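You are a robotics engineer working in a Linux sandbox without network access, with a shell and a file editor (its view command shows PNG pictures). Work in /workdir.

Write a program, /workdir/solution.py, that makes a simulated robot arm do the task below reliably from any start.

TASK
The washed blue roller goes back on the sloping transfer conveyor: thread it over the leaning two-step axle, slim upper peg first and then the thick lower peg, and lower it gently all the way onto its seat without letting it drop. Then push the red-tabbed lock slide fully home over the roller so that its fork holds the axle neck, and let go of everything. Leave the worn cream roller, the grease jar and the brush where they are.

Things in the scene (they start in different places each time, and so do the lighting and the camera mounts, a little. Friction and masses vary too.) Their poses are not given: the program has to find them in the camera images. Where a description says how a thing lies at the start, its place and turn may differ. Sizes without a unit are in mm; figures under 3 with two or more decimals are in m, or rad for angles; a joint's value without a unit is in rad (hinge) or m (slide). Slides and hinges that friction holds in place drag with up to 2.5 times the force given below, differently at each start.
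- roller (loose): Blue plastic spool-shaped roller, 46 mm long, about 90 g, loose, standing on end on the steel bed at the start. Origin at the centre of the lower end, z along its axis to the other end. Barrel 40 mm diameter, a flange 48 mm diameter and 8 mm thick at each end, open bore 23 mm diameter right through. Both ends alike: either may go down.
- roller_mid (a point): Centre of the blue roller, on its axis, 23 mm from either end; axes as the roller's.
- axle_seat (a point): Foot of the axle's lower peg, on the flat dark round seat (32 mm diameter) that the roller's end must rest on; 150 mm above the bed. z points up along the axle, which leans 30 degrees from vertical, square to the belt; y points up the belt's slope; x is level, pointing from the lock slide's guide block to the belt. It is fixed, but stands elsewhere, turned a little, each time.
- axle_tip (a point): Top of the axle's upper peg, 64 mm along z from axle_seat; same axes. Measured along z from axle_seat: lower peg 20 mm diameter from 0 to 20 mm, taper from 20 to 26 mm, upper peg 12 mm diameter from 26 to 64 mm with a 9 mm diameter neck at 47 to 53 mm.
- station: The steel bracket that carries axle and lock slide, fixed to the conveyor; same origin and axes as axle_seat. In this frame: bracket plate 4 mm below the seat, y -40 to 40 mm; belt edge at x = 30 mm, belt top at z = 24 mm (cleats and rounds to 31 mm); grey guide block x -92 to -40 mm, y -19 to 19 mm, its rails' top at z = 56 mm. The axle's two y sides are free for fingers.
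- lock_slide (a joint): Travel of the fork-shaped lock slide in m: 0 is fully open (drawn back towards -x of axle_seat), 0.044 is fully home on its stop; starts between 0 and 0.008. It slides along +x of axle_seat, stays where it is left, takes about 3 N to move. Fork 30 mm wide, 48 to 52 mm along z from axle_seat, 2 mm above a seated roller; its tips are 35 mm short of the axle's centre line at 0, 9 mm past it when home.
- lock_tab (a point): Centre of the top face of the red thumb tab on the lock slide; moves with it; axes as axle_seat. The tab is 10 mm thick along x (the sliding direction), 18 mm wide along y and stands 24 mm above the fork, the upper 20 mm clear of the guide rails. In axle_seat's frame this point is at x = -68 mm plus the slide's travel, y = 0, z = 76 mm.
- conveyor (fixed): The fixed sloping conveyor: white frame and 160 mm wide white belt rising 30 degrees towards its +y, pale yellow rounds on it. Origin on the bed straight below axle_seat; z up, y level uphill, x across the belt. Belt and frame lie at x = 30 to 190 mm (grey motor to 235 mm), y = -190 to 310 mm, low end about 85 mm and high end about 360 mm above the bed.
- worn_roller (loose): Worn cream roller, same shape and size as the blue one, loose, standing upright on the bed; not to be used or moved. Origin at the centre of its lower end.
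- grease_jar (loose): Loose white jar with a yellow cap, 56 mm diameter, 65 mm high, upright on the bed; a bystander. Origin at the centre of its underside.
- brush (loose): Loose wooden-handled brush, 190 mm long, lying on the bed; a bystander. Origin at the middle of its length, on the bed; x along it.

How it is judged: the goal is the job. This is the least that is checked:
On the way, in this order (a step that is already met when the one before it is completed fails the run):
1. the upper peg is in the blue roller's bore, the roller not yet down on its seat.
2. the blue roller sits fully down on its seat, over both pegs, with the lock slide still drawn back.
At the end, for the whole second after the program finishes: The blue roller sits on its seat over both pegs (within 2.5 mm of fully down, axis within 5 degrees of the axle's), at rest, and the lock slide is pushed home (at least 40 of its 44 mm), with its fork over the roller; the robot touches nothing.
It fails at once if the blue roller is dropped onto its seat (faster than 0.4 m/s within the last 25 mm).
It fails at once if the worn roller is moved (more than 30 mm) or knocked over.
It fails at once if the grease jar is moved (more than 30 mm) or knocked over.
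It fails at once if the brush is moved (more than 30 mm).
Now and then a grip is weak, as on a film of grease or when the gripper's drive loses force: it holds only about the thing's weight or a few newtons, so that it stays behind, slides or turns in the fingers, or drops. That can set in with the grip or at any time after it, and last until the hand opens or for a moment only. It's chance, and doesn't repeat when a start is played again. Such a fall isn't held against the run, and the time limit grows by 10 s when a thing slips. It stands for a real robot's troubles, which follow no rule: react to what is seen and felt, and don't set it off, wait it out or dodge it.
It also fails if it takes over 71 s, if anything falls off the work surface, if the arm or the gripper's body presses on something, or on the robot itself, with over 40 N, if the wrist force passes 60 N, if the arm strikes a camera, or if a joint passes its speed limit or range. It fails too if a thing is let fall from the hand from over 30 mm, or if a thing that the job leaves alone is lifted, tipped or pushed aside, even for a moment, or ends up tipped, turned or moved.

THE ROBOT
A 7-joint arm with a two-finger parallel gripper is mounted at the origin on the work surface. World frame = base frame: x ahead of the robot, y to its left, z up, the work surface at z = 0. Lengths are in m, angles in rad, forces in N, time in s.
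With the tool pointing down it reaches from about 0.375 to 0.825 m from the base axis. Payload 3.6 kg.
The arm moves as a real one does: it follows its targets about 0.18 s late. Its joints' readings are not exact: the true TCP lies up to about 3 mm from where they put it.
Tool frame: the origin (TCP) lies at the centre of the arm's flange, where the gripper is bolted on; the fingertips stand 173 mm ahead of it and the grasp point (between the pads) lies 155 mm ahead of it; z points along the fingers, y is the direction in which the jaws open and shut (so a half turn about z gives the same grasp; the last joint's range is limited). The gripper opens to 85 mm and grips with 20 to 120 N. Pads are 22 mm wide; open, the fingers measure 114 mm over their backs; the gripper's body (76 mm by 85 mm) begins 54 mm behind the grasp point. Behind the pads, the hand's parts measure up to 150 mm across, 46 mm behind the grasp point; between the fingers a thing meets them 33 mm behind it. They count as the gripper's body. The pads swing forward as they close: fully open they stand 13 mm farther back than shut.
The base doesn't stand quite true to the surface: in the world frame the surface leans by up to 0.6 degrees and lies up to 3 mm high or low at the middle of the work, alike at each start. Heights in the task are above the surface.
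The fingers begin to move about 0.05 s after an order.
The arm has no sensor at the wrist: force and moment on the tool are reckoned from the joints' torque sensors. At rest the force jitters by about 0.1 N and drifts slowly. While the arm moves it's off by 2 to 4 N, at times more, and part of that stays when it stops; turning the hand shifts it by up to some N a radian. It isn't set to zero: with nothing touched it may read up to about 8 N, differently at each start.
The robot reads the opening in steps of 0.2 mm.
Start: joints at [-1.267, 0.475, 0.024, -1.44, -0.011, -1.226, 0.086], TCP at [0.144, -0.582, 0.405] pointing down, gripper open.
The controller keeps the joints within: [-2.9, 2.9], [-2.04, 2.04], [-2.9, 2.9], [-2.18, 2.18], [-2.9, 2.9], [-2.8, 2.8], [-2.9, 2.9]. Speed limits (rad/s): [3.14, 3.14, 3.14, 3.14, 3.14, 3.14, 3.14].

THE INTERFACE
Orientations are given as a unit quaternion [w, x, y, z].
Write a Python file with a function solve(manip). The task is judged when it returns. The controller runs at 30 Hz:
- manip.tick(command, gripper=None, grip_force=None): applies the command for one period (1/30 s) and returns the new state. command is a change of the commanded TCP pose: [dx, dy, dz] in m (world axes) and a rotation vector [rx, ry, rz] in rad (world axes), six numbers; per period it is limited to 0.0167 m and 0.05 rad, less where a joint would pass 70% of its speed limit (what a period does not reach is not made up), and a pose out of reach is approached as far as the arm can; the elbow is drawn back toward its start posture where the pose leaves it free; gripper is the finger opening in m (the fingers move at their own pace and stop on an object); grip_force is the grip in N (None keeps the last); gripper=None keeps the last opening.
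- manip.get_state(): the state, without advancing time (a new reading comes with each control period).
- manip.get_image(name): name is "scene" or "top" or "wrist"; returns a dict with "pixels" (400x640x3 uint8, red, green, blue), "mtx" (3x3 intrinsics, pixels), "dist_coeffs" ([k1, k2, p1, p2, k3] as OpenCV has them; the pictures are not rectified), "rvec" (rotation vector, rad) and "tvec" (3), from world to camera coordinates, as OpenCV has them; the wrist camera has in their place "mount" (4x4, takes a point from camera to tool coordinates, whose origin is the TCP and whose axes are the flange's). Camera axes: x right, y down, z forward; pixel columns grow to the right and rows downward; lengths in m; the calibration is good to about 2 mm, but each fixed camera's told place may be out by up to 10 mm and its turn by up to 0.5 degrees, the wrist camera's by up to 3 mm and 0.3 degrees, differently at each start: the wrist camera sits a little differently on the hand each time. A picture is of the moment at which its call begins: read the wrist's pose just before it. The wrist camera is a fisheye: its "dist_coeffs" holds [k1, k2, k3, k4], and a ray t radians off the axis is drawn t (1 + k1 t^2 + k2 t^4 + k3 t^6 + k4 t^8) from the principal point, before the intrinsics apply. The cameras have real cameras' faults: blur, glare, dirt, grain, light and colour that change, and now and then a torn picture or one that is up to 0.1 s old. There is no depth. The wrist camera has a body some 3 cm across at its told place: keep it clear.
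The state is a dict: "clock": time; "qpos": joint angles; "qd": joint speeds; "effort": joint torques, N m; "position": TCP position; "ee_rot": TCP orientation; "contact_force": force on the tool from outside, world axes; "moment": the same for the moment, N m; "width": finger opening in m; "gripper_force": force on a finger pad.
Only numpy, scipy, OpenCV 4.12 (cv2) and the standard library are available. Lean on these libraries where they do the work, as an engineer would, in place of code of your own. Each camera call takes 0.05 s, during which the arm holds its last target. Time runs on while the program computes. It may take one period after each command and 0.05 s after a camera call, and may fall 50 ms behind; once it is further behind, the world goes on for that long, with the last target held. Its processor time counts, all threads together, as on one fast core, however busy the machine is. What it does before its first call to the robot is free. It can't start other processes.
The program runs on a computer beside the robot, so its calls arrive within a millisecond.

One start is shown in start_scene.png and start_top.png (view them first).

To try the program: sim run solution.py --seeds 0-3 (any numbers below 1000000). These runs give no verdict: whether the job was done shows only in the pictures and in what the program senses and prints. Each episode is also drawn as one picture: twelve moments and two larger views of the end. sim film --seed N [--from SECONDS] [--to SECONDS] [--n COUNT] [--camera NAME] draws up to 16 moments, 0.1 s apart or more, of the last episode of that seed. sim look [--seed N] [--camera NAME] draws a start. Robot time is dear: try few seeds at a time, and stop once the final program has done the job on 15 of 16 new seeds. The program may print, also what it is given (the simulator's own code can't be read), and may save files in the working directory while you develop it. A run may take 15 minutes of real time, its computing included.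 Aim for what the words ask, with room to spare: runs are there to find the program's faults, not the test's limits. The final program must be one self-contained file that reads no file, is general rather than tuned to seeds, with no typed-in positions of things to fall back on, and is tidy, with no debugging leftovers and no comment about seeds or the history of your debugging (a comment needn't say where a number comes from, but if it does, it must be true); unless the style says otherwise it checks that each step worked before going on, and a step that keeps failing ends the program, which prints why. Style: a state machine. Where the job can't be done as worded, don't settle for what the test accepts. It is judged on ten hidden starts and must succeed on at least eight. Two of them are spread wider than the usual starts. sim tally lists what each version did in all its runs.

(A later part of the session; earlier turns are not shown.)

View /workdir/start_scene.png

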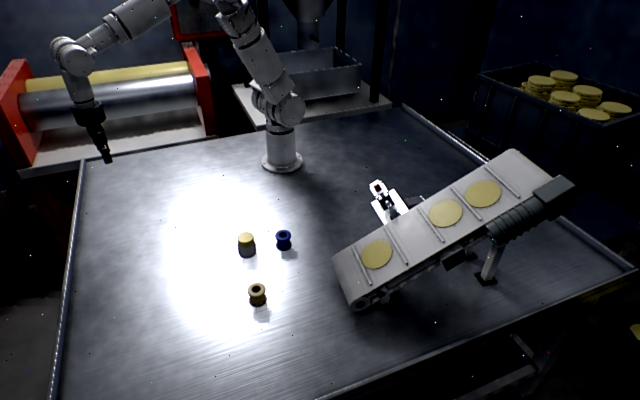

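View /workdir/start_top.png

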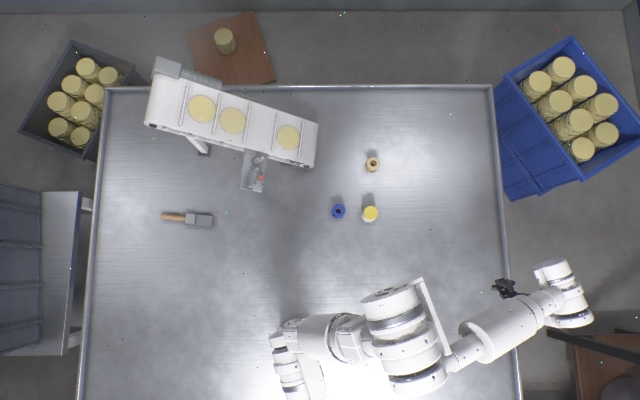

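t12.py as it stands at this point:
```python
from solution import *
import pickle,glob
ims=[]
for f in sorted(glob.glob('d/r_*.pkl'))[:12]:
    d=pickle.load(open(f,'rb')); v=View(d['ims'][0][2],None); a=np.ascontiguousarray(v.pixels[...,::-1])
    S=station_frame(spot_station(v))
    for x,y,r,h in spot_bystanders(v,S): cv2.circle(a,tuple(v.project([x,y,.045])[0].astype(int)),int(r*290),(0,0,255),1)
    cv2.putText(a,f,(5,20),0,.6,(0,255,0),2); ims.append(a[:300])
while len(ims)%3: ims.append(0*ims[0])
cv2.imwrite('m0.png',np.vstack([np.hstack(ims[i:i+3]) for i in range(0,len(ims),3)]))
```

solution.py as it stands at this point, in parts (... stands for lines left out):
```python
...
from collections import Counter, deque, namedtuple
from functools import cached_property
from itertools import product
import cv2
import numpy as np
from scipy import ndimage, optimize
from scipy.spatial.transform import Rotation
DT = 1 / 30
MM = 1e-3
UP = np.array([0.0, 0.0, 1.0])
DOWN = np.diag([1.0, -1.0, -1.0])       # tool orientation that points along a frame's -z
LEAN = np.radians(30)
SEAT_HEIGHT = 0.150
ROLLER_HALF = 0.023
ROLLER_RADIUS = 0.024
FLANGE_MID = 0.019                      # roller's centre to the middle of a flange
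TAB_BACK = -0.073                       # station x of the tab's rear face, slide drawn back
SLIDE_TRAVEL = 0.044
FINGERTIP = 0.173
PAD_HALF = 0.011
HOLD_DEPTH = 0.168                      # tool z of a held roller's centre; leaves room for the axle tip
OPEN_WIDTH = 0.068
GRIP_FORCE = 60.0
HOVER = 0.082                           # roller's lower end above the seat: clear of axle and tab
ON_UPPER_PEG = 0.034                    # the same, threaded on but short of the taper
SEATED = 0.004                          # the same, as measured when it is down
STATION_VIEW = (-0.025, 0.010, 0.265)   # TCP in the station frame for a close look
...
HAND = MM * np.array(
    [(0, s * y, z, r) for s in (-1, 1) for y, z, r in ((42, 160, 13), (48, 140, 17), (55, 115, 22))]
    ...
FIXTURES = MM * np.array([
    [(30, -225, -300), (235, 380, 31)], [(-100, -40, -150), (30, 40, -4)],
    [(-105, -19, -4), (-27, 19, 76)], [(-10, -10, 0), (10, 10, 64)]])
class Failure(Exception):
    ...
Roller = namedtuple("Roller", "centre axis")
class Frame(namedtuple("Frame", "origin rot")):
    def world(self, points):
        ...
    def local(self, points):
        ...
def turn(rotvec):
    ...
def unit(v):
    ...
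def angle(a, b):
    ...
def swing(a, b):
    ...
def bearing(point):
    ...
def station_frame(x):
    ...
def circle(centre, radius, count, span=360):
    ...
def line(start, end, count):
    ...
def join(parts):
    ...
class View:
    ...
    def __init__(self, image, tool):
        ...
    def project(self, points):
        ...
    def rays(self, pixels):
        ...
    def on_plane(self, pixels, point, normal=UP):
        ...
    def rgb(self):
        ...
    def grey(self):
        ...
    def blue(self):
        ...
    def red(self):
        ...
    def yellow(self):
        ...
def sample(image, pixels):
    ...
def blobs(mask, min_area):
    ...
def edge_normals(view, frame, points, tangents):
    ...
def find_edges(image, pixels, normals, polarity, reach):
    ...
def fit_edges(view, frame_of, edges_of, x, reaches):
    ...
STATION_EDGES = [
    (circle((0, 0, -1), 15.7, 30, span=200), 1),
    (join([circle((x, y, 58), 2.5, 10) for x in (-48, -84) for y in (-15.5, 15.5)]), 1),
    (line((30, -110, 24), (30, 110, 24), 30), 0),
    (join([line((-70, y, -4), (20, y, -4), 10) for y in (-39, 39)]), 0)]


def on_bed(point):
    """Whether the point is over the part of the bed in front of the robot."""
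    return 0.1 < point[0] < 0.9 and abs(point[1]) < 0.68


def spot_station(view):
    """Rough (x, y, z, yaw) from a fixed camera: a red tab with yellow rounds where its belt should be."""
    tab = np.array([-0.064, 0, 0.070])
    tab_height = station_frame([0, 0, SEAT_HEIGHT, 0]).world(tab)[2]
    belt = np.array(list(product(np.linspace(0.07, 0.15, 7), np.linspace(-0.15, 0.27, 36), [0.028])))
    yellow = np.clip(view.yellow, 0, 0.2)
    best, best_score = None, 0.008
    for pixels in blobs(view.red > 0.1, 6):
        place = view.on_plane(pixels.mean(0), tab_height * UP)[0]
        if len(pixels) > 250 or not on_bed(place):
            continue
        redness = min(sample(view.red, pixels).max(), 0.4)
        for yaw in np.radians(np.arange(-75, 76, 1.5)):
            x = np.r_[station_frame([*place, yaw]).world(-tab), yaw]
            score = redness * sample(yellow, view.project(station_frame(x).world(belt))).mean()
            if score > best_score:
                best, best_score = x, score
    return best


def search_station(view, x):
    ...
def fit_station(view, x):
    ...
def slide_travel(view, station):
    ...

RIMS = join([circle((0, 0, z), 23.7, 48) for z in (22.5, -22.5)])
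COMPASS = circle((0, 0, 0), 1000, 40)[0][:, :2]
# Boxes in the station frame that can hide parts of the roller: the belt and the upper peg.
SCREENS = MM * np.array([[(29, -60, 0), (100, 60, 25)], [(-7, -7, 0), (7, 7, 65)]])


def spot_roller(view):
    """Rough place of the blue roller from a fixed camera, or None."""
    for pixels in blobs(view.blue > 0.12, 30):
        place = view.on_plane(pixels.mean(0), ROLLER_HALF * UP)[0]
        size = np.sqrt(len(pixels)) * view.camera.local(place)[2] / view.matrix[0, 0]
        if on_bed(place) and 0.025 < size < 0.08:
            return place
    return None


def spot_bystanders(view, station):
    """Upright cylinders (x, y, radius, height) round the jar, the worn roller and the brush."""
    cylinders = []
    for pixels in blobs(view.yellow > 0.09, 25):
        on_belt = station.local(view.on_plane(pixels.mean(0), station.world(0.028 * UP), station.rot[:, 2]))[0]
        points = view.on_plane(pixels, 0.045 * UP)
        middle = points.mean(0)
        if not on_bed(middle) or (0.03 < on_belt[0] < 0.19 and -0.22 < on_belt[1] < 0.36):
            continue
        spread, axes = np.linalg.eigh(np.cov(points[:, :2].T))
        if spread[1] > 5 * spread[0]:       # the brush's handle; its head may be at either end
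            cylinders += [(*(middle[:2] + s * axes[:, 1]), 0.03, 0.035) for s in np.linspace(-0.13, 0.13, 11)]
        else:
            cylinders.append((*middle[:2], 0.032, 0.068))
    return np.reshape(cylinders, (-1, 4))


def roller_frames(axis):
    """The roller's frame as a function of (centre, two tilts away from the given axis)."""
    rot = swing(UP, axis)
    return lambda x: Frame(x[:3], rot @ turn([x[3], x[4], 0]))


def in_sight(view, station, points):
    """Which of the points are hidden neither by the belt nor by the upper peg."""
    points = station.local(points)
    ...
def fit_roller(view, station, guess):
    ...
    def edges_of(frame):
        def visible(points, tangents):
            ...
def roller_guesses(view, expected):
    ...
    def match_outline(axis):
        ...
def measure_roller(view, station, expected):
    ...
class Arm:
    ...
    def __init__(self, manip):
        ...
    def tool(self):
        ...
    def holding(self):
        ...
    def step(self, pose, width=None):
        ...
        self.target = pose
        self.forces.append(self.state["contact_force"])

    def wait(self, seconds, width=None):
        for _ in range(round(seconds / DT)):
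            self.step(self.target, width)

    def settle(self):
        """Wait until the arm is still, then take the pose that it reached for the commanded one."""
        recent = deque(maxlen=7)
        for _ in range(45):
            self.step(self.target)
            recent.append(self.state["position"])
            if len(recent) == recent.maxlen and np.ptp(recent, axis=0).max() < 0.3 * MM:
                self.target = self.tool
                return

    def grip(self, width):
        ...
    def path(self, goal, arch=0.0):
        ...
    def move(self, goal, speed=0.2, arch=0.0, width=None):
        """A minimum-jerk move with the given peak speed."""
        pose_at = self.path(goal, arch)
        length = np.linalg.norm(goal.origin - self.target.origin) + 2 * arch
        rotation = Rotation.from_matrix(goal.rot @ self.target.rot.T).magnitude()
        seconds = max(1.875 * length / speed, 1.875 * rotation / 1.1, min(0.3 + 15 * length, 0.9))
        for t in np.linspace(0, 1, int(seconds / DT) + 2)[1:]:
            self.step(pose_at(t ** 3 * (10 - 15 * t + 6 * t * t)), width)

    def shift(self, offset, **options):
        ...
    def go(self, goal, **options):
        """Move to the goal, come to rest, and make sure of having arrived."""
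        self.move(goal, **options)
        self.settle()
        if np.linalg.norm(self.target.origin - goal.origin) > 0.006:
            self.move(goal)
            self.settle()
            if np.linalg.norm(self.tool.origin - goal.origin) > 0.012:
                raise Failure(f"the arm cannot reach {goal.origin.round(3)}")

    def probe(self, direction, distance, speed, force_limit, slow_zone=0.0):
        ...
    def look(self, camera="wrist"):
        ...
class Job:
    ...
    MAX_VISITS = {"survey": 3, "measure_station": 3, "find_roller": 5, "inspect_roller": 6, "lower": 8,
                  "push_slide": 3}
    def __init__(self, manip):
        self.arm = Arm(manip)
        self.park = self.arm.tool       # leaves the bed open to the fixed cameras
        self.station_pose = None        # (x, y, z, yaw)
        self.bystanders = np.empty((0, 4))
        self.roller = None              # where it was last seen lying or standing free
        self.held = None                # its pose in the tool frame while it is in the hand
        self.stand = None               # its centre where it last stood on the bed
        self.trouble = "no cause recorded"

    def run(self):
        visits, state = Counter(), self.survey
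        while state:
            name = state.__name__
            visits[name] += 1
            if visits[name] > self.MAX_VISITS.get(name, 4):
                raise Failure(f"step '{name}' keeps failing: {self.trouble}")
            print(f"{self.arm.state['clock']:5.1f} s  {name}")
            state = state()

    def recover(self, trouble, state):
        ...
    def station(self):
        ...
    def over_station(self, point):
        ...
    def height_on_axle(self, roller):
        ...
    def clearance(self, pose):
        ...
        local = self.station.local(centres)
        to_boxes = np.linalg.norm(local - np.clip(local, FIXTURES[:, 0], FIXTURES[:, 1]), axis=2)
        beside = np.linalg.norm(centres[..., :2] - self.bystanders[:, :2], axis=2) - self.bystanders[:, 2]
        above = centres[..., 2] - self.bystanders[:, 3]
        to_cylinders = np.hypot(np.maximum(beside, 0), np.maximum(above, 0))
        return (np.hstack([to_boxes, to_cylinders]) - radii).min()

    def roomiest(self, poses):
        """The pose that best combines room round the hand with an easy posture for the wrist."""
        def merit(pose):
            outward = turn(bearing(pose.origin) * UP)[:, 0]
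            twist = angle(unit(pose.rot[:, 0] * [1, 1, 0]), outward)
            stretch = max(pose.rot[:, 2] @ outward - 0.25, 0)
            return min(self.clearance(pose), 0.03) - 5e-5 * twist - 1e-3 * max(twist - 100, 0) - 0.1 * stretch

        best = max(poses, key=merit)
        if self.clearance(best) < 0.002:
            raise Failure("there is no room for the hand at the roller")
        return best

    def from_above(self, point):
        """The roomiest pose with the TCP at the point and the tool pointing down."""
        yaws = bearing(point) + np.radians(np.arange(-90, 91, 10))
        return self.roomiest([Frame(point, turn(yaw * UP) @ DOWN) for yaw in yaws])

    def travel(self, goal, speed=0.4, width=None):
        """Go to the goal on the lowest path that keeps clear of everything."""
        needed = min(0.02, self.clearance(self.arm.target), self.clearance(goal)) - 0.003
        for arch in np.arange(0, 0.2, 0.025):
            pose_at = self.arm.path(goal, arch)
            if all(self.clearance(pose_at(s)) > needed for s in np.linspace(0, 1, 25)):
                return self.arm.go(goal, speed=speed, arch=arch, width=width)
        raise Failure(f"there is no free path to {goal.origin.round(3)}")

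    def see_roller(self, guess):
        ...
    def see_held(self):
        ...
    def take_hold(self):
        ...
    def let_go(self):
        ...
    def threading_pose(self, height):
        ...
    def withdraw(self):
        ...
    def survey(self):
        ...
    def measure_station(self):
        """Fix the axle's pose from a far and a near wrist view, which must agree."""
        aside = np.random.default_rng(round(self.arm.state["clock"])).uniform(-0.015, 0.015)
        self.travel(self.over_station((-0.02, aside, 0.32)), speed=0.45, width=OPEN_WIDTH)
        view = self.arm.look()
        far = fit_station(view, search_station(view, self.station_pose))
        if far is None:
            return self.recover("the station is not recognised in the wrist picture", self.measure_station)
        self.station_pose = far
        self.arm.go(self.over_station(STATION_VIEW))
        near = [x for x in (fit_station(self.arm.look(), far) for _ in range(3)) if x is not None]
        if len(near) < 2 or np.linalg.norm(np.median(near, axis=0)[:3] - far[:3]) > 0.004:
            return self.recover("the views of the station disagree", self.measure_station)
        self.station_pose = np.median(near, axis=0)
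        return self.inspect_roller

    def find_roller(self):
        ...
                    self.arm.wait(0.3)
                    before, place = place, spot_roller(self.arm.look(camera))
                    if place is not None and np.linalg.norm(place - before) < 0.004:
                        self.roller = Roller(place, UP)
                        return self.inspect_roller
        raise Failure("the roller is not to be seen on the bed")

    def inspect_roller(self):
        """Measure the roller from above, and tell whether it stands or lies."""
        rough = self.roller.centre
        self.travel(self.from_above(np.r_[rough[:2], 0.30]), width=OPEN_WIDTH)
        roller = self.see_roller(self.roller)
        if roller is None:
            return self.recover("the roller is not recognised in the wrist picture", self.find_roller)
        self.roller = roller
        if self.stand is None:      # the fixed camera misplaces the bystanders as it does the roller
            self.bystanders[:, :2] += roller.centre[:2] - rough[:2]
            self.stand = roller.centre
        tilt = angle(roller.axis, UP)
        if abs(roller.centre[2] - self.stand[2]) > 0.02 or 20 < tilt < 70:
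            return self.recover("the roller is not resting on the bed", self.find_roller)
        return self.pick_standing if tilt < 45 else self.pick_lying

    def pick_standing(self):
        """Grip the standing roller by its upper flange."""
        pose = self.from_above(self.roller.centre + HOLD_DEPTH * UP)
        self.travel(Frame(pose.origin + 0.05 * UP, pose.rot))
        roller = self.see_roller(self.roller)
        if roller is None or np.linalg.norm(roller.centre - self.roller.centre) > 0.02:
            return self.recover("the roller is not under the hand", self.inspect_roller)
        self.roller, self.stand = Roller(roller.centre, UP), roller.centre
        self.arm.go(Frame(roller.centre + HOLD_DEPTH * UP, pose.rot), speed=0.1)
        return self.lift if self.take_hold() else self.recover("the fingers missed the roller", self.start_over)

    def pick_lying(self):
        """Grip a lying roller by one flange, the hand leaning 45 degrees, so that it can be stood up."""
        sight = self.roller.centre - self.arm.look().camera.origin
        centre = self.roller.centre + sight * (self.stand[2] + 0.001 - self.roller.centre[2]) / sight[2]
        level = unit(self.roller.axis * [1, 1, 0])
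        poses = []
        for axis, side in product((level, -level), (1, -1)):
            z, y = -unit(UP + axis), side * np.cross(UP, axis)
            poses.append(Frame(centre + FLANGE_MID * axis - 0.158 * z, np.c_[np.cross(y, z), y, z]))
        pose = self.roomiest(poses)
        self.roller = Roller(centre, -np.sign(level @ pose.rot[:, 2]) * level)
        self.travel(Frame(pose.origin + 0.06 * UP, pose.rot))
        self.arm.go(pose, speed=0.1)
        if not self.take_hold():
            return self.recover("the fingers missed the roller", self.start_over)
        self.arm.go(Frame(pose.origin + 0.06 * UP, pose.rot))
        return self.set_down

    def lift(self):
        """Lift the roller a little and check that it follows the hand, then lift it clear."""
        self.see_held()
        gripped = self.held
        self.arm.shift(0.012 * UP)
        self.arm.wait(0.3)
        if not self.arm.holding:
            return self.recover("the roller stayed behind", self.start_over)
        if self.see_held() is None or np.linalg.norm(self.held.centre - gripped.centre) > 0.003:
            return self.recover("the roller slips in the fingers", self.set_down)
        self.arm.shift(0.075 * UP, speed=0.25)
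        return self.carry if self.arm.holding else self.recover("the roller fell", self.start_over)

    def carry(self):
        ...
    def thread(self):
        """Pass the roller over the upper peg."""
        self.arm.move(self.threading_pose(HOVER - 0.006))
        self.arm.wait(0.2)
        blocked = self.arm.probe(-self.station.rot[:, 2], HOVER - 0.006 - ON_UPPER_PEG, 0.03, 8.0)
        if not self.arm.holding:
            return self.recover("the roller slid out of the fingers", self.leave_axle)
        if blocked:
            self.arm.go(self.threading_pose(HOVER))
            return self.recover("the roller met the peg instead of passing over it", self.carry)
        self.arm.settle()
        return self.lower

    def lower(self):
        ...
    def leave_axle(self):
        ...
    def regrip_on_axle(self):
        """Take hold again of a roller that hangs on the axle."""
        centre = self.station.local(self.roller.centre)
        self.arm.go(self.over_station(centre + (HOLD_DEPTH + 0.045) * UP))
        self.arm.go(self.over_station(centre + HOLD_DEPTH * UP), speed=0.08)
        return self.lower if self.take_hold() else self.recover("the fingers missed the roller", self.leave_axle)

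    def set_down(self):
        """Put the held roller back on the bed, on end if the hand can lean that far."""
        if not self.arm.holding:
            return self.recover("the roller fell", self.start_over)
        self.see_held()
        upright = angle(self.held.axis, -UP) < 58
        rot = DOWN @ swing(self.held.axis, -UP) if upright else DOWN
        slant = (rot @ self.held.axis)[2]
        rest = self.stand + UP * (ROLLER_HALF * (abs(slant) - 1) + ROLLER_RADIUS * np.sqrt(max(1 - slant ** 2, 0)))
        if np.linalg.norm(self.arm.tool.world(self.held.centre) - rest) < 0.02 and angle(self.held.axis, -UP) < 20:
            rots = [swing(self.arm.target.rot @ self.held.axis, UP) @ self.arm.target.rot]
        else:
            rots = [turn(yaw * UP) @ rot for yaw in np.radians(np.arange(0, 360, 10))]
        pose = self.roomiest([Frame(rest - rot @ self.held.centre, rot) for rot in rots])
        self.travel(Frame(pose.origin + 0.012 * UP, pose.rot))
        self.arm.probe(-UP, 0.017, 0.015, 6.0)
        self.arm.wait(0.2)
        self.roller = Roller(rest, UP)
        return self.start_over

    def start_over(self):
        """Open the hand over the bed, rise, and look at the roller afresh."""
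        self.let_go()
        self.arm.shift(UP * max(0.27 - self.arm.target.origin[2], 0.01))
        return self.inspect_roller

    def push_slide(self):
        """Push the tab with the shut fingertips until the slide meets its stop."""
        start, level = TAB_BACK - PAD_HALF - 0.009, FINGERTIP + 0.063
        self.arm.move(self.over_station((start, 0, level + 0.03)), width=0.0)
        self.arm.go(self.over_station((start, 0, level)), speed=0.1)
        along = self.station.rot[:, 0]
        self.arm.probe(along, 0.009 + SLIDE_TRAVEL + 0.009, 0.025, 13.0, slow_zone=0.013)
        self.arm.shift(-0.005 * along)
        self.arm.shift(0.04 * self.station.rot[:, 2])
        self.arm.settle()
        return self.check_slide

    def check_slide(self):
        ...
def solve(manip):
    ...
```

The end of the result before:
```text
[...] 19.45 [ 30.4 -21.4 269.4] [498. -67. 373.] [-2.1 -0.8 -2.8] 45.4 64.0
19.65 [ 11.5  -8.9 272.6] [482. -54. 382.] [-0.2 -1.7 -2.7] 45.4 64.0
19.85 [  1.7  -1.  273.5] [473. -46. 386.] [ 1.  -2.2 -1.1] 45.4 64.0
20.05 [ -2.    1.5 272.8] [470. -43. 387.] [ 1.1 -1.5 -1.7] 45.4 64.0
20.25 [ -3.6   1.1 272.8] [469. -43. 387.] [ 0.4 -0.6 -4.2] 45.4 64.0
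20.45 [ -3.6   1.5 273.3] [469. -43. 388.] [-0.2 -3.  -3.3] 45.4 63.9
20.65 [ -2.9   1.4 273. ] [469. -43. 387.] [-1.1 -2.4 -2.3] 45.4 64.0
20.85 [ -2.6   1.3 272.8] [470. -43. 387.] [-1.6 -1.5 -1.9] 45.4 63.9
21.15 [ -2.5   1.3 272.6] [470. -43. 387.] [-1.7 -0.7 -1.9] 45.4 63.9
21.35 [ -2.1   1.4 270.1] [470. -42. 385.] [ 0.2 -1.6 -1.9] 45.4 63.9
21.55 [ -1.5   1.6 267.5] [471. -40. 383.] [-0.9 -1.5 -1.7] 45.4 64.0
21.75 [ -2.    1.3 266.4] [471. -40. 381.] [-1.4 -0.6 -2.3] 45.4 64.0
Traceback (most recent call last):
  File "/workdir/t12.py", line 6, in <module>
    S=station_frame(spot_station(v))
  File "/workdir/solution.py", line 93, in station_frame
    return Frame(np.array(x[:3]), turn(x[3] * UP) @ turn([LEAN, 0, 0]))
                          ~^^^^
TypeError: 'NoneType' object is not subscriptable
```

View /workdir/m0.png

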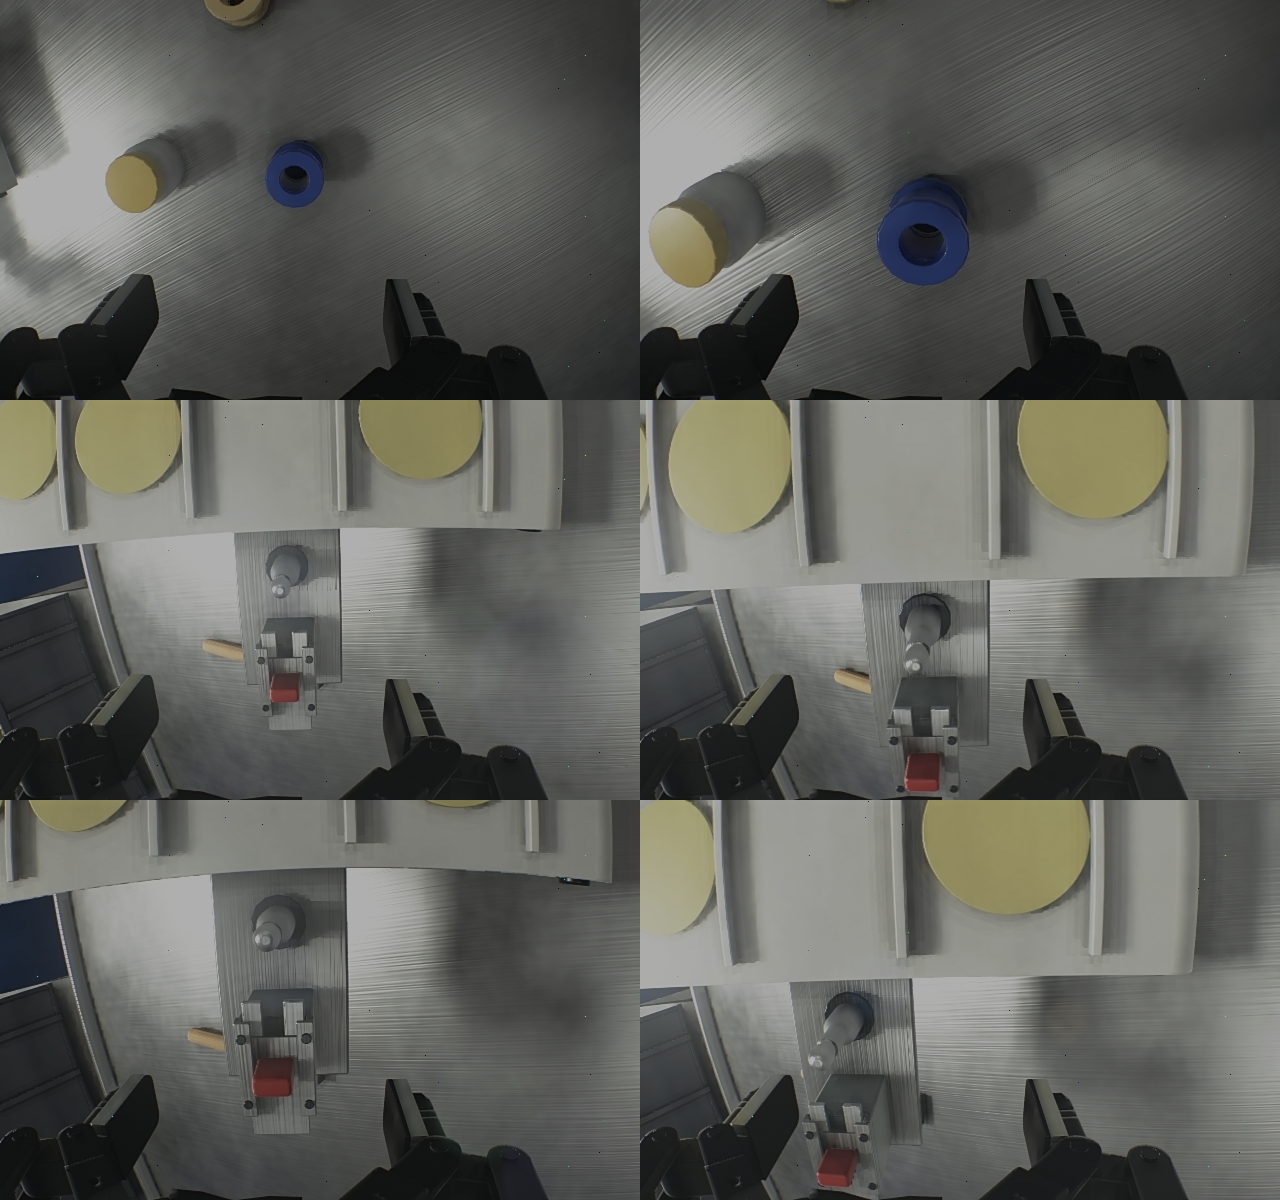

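```bash
cd /workdir; cat > t13.py <<'E'
from solution import *
import pickle,glob
for f in sorted(glob.glob('d/r_*.pkl')):
    d=pickle.load(open(f,'rb')); v=View(d['ims'][0][2],None); S=station_frame(d['x'])
    u,w=v.project(S.world([-.064,0,.07]))[0].astype(int); x=spot_station(v)
    belt = np.array(list(product(np.linspace(0.07, 0.15, 7), np.linspace(-0.15, 0.27, 36), [0.028])))
    print(f,v.red[w-10:w+10,u-10:u+10].max().round(2),sample(np.clip(v.yellow,0,.2),v.project(S.world(belt))).mean().round(3),None if x is None else ((x-d['x'])*[1e3,1e3,1e3,57]).round(1))
    if x is None: cv2.imwrite('m.png',np.vstack([cv2.resize(v.pixels[...,::-1],None,fx=2,fy=2),np.hstack([cv2.resize(v.pixels[w-40:w+40,u-40:u+40,::-1],(640,640)),cv2.cvtColor(cv2.resize(np.clip(v.red*600+60,0,255).astype(np.uint8)[w-40:w+40,u-40:u+40],(640,640)),cv2.COLOR_GRAY2BGR)])]))
E
python3 t13.py
```

View /workdir/m.png

```text
d/r_16432.pkl 0.31 0.084 [14.   9.9 -2.   1.1]
d/r_1708.pkl 0.42 0.092 [-7.5 12.7 -4.4 -0.1]
d/r_17216.pkl 0.38 0.09 [-6.2  2.2 -1.7  0.4]
d/r_18434.pkl 0.31 0.084 [-0.7  2.9 -4.5  0.5]
d/r_25951.pkl 0.37 0.099 [ 4.5 -2.3 -4.1  1.8]
d/r_35287.pkl 0.19 0.083 [ 4.   3.2 -3.7  0. ]
d/r_43239.pkl 0.33 0.093 [-2.   8.9 -1.6  0.8]
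d/r_45708.pkl 0.2 0.027 None
d/r_52969.pkl 0.42 0.113 [-0.  -2.1 -1.1 -0.9]
```

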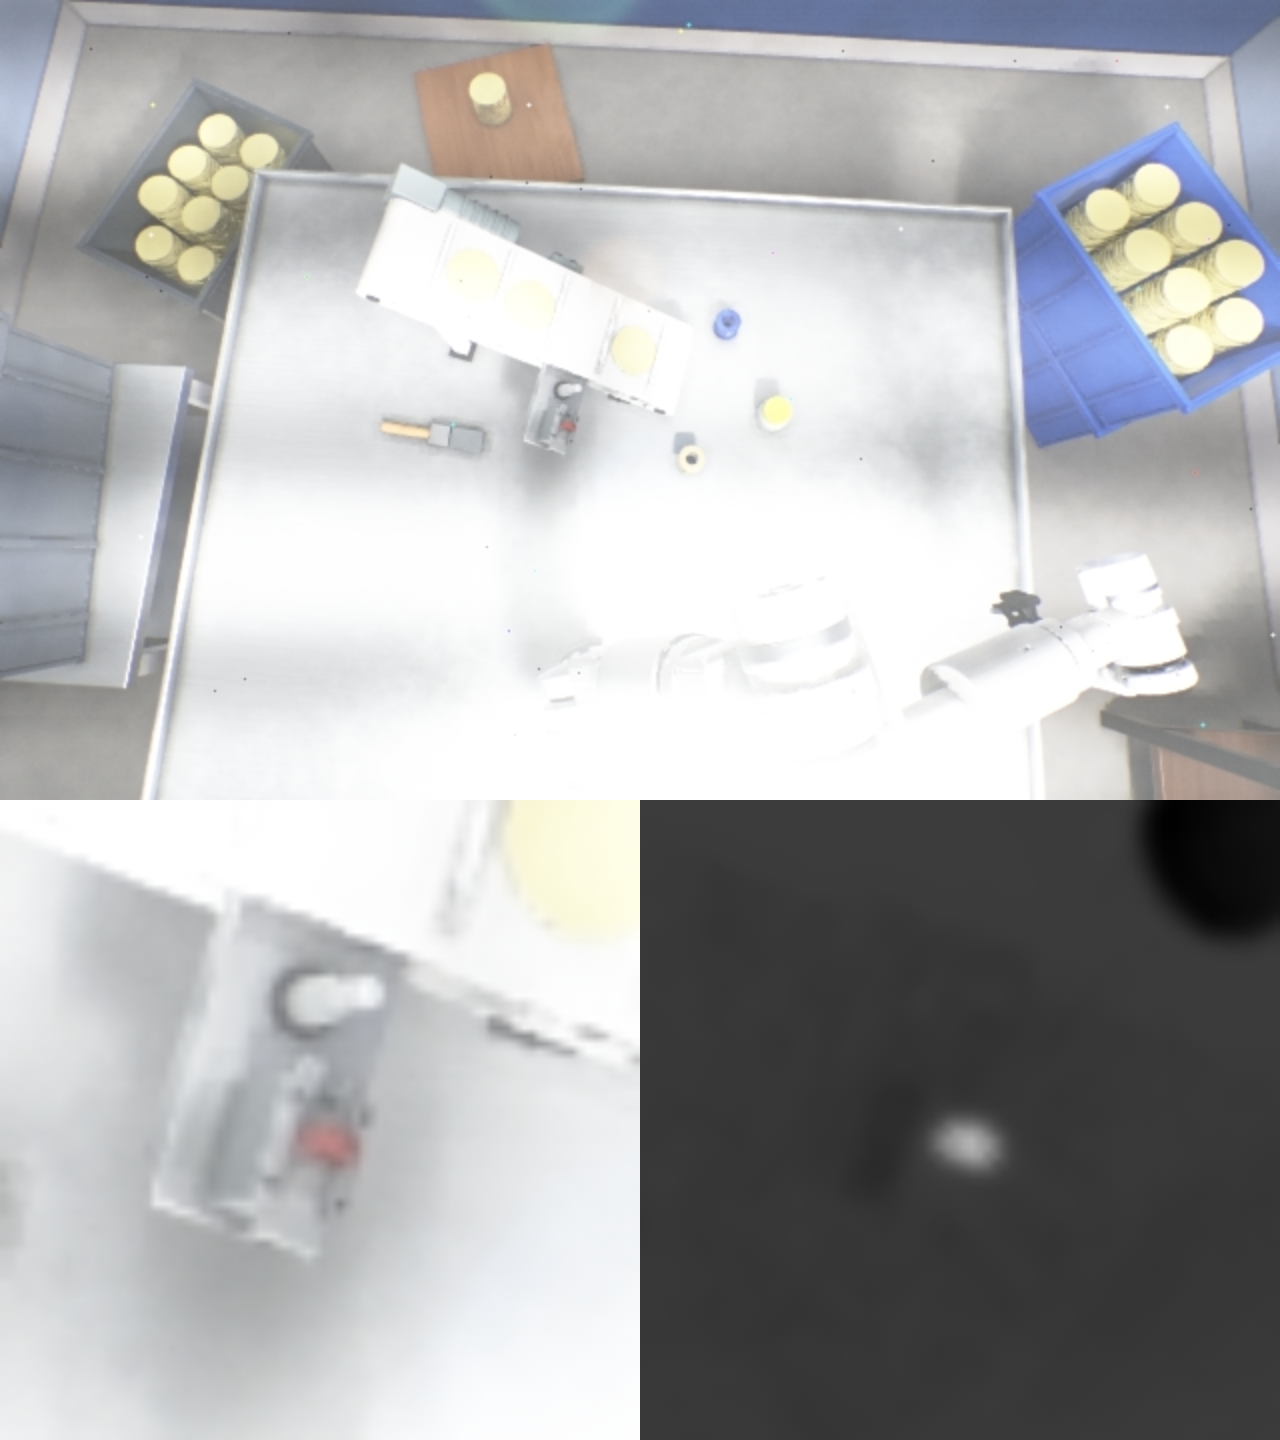

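```bash
cd /workdir; python3 - <<'E'
import pickle,numpy as np
np.set_printoptions(precision=1,suppress=True,linewidth=200)
for k in (45708,35287):
    L=pickle.load(open(f'd/r_{k}.pkl','rb'))['log']
    for l in L[:14]: print(l[0].round(2),l[1:4]*1e3)
np.set_printoptions(precision=4)
L=pickle.load(open(f'd/r_35287.pkl','rb'))['log']
for l in L[::3]:
    if 33.6<l[0]<37: print(l[0].round(2),(l[1:4]*1e3).round(1),l[9:16])
E
```

```text
0.19 [ 148.2 -581.7  404.3]
0.22 [ 148.2 -581.7  404.3]
0.26 [ 148.2 -581.7  404.4]
0.29 [ 148.2 -581.7  404.4]
0.32 [ 148.2 -581.7  404.4]
0.36 [ 148.2 -581.7  404.5]
0.39 [ 148.2 -581.6  404.7]
0.42 [ 148.2 -581.6  405.1]
0.46 [ 148.1 -581.4  405.6]
0.49 [ 148.  -581.   406.2]
0.52 [ 147.8 -580.1  406.4]
0.56 [ 147.5 -578.8  406.4]
0.59 [ 147.3 -577.1  406.3]
0.62 [ 147.2 -575.   406.2]
0.13 [ 148.2 -581.7  404.3]
0.17 [ 148.2 -581.7  404.3]
0.2 [ 148.2 -581.7  404.4]
0.23 [ 148.2 -581.7  404.4]
0.27 [ 148.2 -581.7  404.4]
0.3 [ 148.2 -581.7  404.4]
0.33 [ 148.2 -581.7  404.5]
0.37 [ 148.2 -581.6  404.8]
0.4 [ 148.2 -581.6  405.1]
0.43 [ 148.1 -581.4  405.5]
0.47 [ 148.1 -581.2  406. ]
0.5 [ 147.9 -580.5  406.2]
0.53 [ 147.8 -579.5  406.2]
0.57 [ 147.6 -578.2  406.1]
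33.62 [533.5 123.  358.1] [ 0.0829  0.3854  0.1157 -1.6831  0.5549 -0.9772  0.0241]
33.72 [533.9 122.9 358.1] [ 0.0818  0.3866  0.1168 -1.6814  0.5541 -0.98    0.0247]
33.82 [534.3 122.9 358.1] [ 0.0808  0.3875  0.1179 -1.6799  0.5533 -0.9823  0.0253]
33.92 [534.6 122.9 358.1] [ 0.0799  0.3884  0.1189 -1.6785  0.5524 -0.9844  0.0258]
34.02 [534.9 122.9 358.1] [ 0.079   0.3892  0.1199 -1.6773  0.5517 -0.9863  0.0262]
34.12 [534.9 122.9 358.1] [ 0.0788  0.3892  0.1202 -1.6774  0.5516 -0.9863  0.0264]
34.22 [534.9 122.9 358. ] [ 0.0787  0.3892  0.1203 -1.6776  0.5517 -0.986   0.0264]
34.32 [534.3 123.  357.8] [ 0.0788  0.3876  0.121  -1.6806  0.5517 -0.9813  0.0228]
34.42 [533.7 123.1 357.2] [ 0.0788  0.3862  0.1216 -1.6843  0.5526 -0.9756  0.0228]
34.52 [532.9 122.6 356.8] [ 0.0783  0.3847  0.1218 -1.6879  0.5518 -0.972   0.0228]
34.62 [531.9 121.9 357.4] [ 0.0772  0.3819  0.1218 -1.6903  0.5524 -0.9722  0.0239]
34.72 [531.  121.4 359.6] [ 0.076   0.3778  0.1218 -1.6906  0.5525 -0.9752  0.0251]
34.82 [529.3 120.1 362.7] [ 0.0736  0.3719  0.1218 -1.6906  0.5525 -0.9844  0.0266]
34.92 [527.9 118.  367.5] [ 0.0701  0.3646  0.1211 -1.688   0.5506 -0.9977  0.0284]
35.02 [527.7 114.8 374.4] [ 0.0659  0.3562  0.1188 -1.6808  0.5476 -1.0131  0.0304]
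35.12 [527.6 110.6 381.2] [ 0.0599  0.3484  0.1164 -1.6737  0.5446 -1.0285  0.0323]
35.22 [527.6 106.7 386.6] [ 0.0538  0.3421  0.1146 -1.6678  0.5423 -1.0413  0.0338]
35.32 [527.7 103.2 390.1] [ 0.048   0.338   0.1136 -1.6639  0.5408 -1.0499  0.0349]
35.42 [527.9 100.2 391.8] [ 0.0438  0.3362  0.1119 -1.6619  0.5399 -1.0541  0.0354]
35.52 [527.9  98.9 392.4] [ 0.0438  0.3355  0.1091 -1.6613  0.5394 -1.0559  0.0357]
35.62 [527.8  99.6 392.6] [ 0.0441  0.3353  0.1103 -1.661   0.5393 -1.0565  0.0359]
35.72 [527.6 101.5 392.7] [ 0.0451  0.3351  0.1133 -1.6609  0.5391 -1.0567  0.036 ]
35.82 [527.2 103.7 392.7] [ 0.0479  0.3351  0.115  -1.6609  0.5391 -1.0567  0.036 ]
35.92 [527.  105.1 392.7] [ 0.0505  0.3351  0.1151 -1.6609  0.5391 -1.0567  0.0362]
36.02 [526.8 105.7 392.7] [ 0.0517  0.3351  0.1151 -1.6609  0.5388 -1.0567  0.0362]
36.12 [526.9 105.7 392.7] [ 0.0517  0.3351  0.1151 -1.6609  0.5387 -1.0567  0.0363]
36.22 [526.9 105.2 392.9] [ 0.0508  0.3347  0.115  -1.6609  0.5387 -1.0567  0.0364]
36.32 [527.  104.5 393. ] [ 0.0495  0.3346  0.115  -1.6609  0.5387 -1.0567  0.0364]
36.42 [527.1 103.9 393. ] [ 0.0482  0.3346  0.1152 -1.6609  0.5385 -1.0567  0.0365]
36.52 [527.2 103.5 393. ] [ 0.0472  0.3346  0.1155 -1.6609  0.5383 -1.0567  0.0366]
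36.62 [527.3 103.3 393. ] [ 0.0466  0.3346  0.1157 -1.6609  0.5383 -1.0567  0.0366]
36.72 [527.3 103.2 393. ] [ 0.0463  0.3346  0.1159 -1.6609  0.5383 -1.0567  0.0367]
```

```bash
cd /workdir; python3 - <<'E'
s=open('solution.py').read()
def rep(a,b):
    global s
    assert s.count(a)==1,(a,s.count(a)); s=s.replace(a,b)
def span(a,b,new):
    global s
    i=s.index(a); j=s.index(b,i); s=s[:i]+new+s[j:]
rep('''    belt = np.array(list(product(np.linspace(0.07, 0.15, 7), np.linspace(-0.15, 0.27, 36), [0.028])))
''','')
rep("station_frame(x).world(belt)","station_frame(x).world(BELT_MIDDLE)")
rep('''

def on_bed(point):''','''# Points along the middle of the belt, level with the yellow rounds.
BELT_MIDDLE = np.array(list(product(np.linspace(0.07, 0.15, 7), np.linspace(-0.15, 0.27, 36), [0.028])))


def on_bed(point):''')
rep("best, best_score = None, 0.008","best, best_score = None, 0.002")
rep("blobs(view.red > 0.1, 6)","blobs(view.red > 0.07, 8)")
span("def spot_roller","def roller_frames",'''def spot_roller(view):
    """Rough place of the blue roller from a fixed camera, or None."""
    for level in (0.14, 0.07):
        for pixels in blobs(view.blue > level, 40):
            place = view.on_plane(pixels.mean(0), ROLLER_HALF * UP)[0]
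            size = np.sqrt(len(pixels)) * view.camera.local(place)[2] / view.matrix[0, 0]
            if on_bed(place) and 0.03 < size < 0.08 and sample(view.blue, pixels).max() > 1.5 * level:
                return place
    return None


def spot_bystanders(view, station):
    """Upright cylinders (x, y, radius, height) round the jar, the worn roller and the brush."""
    rounds = np.percentile(sample(view.yellow, view.project(station.world(BELT_MIDDLE))), 85)
    cylinders = []
    for pixels in blobs(view.yellow > np.clip(0.35 * rounds, 0.03, 0.09), 30):
        on_belt = station.local(view.on_plane(pixels.mean(0), station.world(0.028 * UP), station.rot[:, 2]))[0]
        points = view.on_plane(pixels, 0.045 * UP)
        middle = points.mean(0)
        if not on_bed(middle) or (0.03 < on_belt[0] < 0.19 and -0.22 < on_belt[1] < 0.36):
            continue
        variances, axes = np.linalg.eigh(np.cov(points[:, :2].T))
        narrow, long = np.sqrt(abs(variances))
        if narrow < 0.009 and long > 0.018:     # the brush's handle; its head may be at either end
            cylinders += [(*(middle[:2] + s * axes[:, 1]), 0.03, 0.035) for s in np.linspace(-0.13, 0.13, 11)]
        elif long < 0.035:
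            cylinders.append((*middle[:2], 0.032, 0.068))
    return np.reshape(cylinders, (-1, 4))


''')
span("    def settle(self)","    def grip(",'''    def settle(self, ticks=5, timeout=0.7):
        """Wait until the arm has kept still for that many ticks; returns whether it did."""
        recent = deque(maxlen=ticks)
        for _ in range(round(timeout / DT)):
            self.step(self.target)
            recent.append(self.state["position"])
            if len(recent) == ticks and np.ptp(recent, axis=0).max() < 0.4 * MM:
                return True
        return False

    def synchronise(self):
        """Come fully to rest in free space, and take the pose reached for the commanded one."""
        if self.settle(ticks=10, timeout=2.0):
            self.target = self.tool

''')
rep('''        if np.linalg.norm(self.target.origin - goal.origin) > 0.006:
            self.move(goal)''','''        if np.linalg.norm(self.tool.origin - goal.origin) > 0.008:
            self.synchronise()
            self.move(goal)''')
rep("rotation / 1.1,","rotation / 1.25,")
rep('''        self.arm.go(self.over_station(STATION_VIEW))
''','''        self.arm.move(self.over_station(STATION_VIEW))
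        self.arm.synchronise()
''')
rep('''        self.arm.settle()
        return self.lower''','''        self.arm.synchronise()
        return self.lower''')
rep('''        if self.clearance(best) < 0.002:''','''        if self.clearance(best) < 0:''')
span("    def from_above","    def travel",'''    def standing_grasp(self, centre):
        """The roomiest pose, pointing down, for gripping a roller that stands there."""
        yaws = bearing(centre) + np.radians(np.arange(-90, 91, 10))
        return self.roomiest([Frame(centre + HOLD_DEPTH * UP, turn(yaw * UP) @ DOWN) for yaw in yaws])

    def lying_grasp(self, roller, side):
        """The pose, leaning 45 degrees, for gripping a lying roller by the flange its axis points to."""
        z, y = -unit(UP + roller.axis), side * np.cross(UP, roller.axis)
        return Frame(roller.centre + FLANGE_MID * roller.axis - (FINGERTIP - 0.015) * z,
                     np.c_[np.cross(y, z), y, z])

''')
span("    def roomiest","    def standing_grasp",'''    def roomiest(self, poses):
        """The pose that best combines room round the hand with an easy posture for the wrist."""
        def merit(pose):
            outward = turn(bearing(pose.origin) * UP)[:, 0]
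            twist = angle(unit(pose.rot[:, 0] * [1, 1, 0]), outward)
            stretch = max(pose.rot[:, 2] @ outward - 0.25, 0)
            room = self.clearance(pose)
            return (min(room, 0.025) - (room < 0)
                    - 1e-4 * twist - 1e-3 * max(twist - 100, 0) - 0.1 * stretch)

        return max(poses, key=merit)

    def require_room(self, pose):
        if self.clearance(pose) < -0.002:
            raise Failure("there is no room for the hand at the roller")
        return pose

''')
span("    def inspect_roller","    def lift(",'''    def inspect_roller(self):
        """Measure the roller from above, and tell whether it stands or lies."""
        rough = self.roller.centre
        grasp = self.standing_grasp(rough)
        views = [Frame(grasp.origin + rise * UP, grasp.rot) for rise in (0.1, 0.15, 0.2, 0.3)]
        self.travel(next((v for v in views if self.clearance(v) > 0.02), views[-1]), width=OPEN_WIDTH)
        roller = self.see_roller(self.roller)
        if roller is None:
            return self.recover("the roller is not recognised in the wrist picture", self.find_roller)
        self.roller = roller
        if self.stand is None:      # the fixed camera misplaces the bystanders as it does the roller
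            self.bystanders[:, :2] += roller.centre[:2] - rough[:2]
            self.stand = roller.centre
        tilt = angle(roller.axis, UP)
        if abs(roller.centre[2] - self.stand[2]) > 0.02 or 20 < tilt < 70:
            return self.recover("the roller is not resting on the bed", self.find_roller)
        return self.pick_standing if tilt < 45 else self.pick_lying

    def pick_standing(self):
        """Grip the standing roller by its upper flange."""
        pose = self.require_room(self.standing_grasp(self.roller.centre))
        self.travel(Frame(pose.origin + 0.055 * UP, pose.rot))
        roller = self.see_roller(self.roller)
        if roller is None or np.linalg.norm(roller.centre - self.roller.centre) > 0.015:
            return self.recover("the roller is not under the hand", self.inspect_roller)
        self.roller, self.stand = Roller(roller.centre, UP), roller.centre
        self.arm.go(Frame(roller.centre + HOLD_DEPTH * UP, pose.rot), speed=0.1)
        return self.lift if self.take_hold() else self.recover("the fingers missed the roller", self.start_over)

    def pick_lying(self):
        """Grip a lying roller by one flange with the hand leaning, so that it can be stood up."""
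        centre, level = self.roller.centre, unit(self.roller.axis * [1, 1, 0])
        centre = np.r_[centre[:2], self.stand[2]]
        pose = self.require_room(self.roomiest(
            [self.lying_grasp(Roller(centre, end * level), side) for end, side in product((1, -1), repeat=2)]))
        self.travel(Frame(pose.world(-0.05 * UP), pose.rot))
        roller = self.see_roller(self.roller)
        if roller is None or np.linalg.norm(roller.centre - centre) > 0.015:
            return self.recover("the roller is not in front of the hand", self.inspect_roller)
        self.roller = Roller(np.r_[roller.centre[:2], max(roller.centre[2], centre[2] - 0.002)],
                             unit(roller.axis * [1, 1, 0]))
        pose = self.lying_grasp(self.roller, np.sign(np.cross(UP, self.roller.axis) @ pose.rot[:, 1]))
        self.arm.go(pose, speed=0.1)
        if not self.take_hold():
            return self.recover("the fingers missed the roller", self.start_over)
        self.arm.go(Frame(pose.origin + 0.03 * UP, pose.rot))
        return self.set_down

''')
rep('''            return self.recover("the roller slips in the fingers", self.set_down)
''','''            return self.recover("the roller slips in the fingers", self.set_down)
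        if self.arm.state["gripper_force"] < GRIP_FORCE / 3:
            return self.recover("the grip is weak", self.set_down)
''')
span("    def set_down","    def start_over",'''    def set_down(self):
        """Put the held roller back on the bed, on end if the hand can lean that far."""
        if not self.arm.holding:
            return self.recover("the roller fell", self.start_over)
        self.see_held()
        lean = angle(self.held.axis, -UP)
        rot = DOWN @ swing(self.held.axis, -UP) if lean < 58 else DOWN
        slant = abs(rot @ self.held.axis)[2]
        rest = self.stand + UP * (ROLLER_HALF * (slant - 1) + ROLLER_RADIUS * np.sqrt(max(1 - slant ** 2, 0)))
        offset = self.arm.tool.world(self.held.centre) - rest
        if lean > 8 or np.linalg.norm(offset) > 0.025:
            rots = [turn(yaw * UP) @ rot for yaw in np.radians(np.arange(0, 360, 10))]
            pose = self.require_room(self.roomiest([Frame(rest - r @ self.held.centre, r) for r in rots]))
            offset = 0.012 * UP
            self.travel(Frame(pose.origin + offset, pose.rot))
        if self.arm.holding:
            self.arm.probe(-UP, offset[2] + 0.005, 0.015, 6.0)
            self.arm.wait(0.2)
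        self.roller = Roller(rest, UP)
        return self.start_over

''')
rep('''        self.arm.shift(-0.005 * along)
        self.arm.shift(0.04 * self.station.rot[:, 2])
''','''        self.arm.shift(-0.004 * along)
        self.arm.shift(0.035 * self.station.rot[:, 2])
''')
rep("aside = np.random.default_rng(round(self.arm.state[\"clock\"])).uniform(-0.015, 0.015)","aside = (0.0, 0.025, -0.025)[self.visits[\"measure_station\"] - 1]     # a new view for each try")
rep('''        visits, state = Counter(), self.survey
''','''        state = self.survey
''')
rep("            visits[name] += 1\n            if visits[name]","            self.visits[name] += 1\n            if self.visits[name]")
rep('''        self.trouble = "no cause recorded"
''','''        self.visits = Counter()
        self.trouble = "no cause recorded"
''')
open('solution.py','w').write(s)
E
python3 t12.py; python3 t13.py; python3 - <<'E'
import sys; sys.path.insert(0,'/workdir')
from solution import *
import pickle,glob
for f in glob.glob('/workdir/d/*.pkl'):
    d=pickle.load(open(f,'rb'))
    ims=[d[k] for k in ('top','scene')] if 'p0' in f else [i[2] for i in d.get('ims',[]) if i[0]!='wrist']
    for im in ims:
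        v=View(im,None); x=spot_station(v); print(f[-12:],spot_roller(v).round(3),len(spot_bystanders(v,station_frame(x))))
E
```

View /workdir/m0.png

```text
d/r_16432.pkl 0.31 0.084 [13.7  9.7 -2.   1.1]
d/r_1708.pkl 0.42 0.092 [-8.3 13.2 -4.4 -0.1]
d/r_17216.pkl 0.38 0.09 [-6.4  1.9 -1.7  0.4]
d/r_18434.pkl 0.31 0.084 [ 0.1  2.7 -4.5  0.5]
d/r_25951.pkl 0.37 0.099 [ 5.5 -3.4 -4.1  0.3]
d/r_35287.pkl 0.19 0.083 [ 3.7  3.9 -3.7  0. ]
d/r_43239.pkl 0.33 0.093 [-2.3  8.7 -1.6  0.8]
d/r_45708.pkl 0.2 0.027 [-7.  -0.5 -0.1 -0.7]
d/r_52969.pkl 0.42 0.113 [-0.1 -2.8 -1.1 -0.9]
/r_35287.pkl [ 0.542 -0.155  0.023] 13
/r_45708.pkl [ 0.666 -0.198  0.023] 13
/r_45708.pkl [ 0.669 -0.205  0.023] 2
d/r_1708.pkl [ 0.469 -0.014  0.023] 13
/p0_1548.pkl [ 0.441 -0.234  0.023] 13
/p0_1548.pkl [ 0.43  -0.226  0.023] 2
/r_18434.pkl [ 0.469 -0.319  0.023] 13
/r_43239.pkl [ 0.563 -0.215  0.023] 13
/r_16432.pkl [ 0.558 -0.19   0.023] 13
/r_17216.pkl [ 0.516 -0.171  0.023] 13
/r_52969.pkl [ 0.47  -0.302  0.023] 13
/r_25951.pkl [ 0.481 -0.23   0.023] 3
d/p0_170.pkl [ 0.469 -0.014  0.023] 13
d/p0_170.pkl [ 0.485 -0.032  0.023] 2
```

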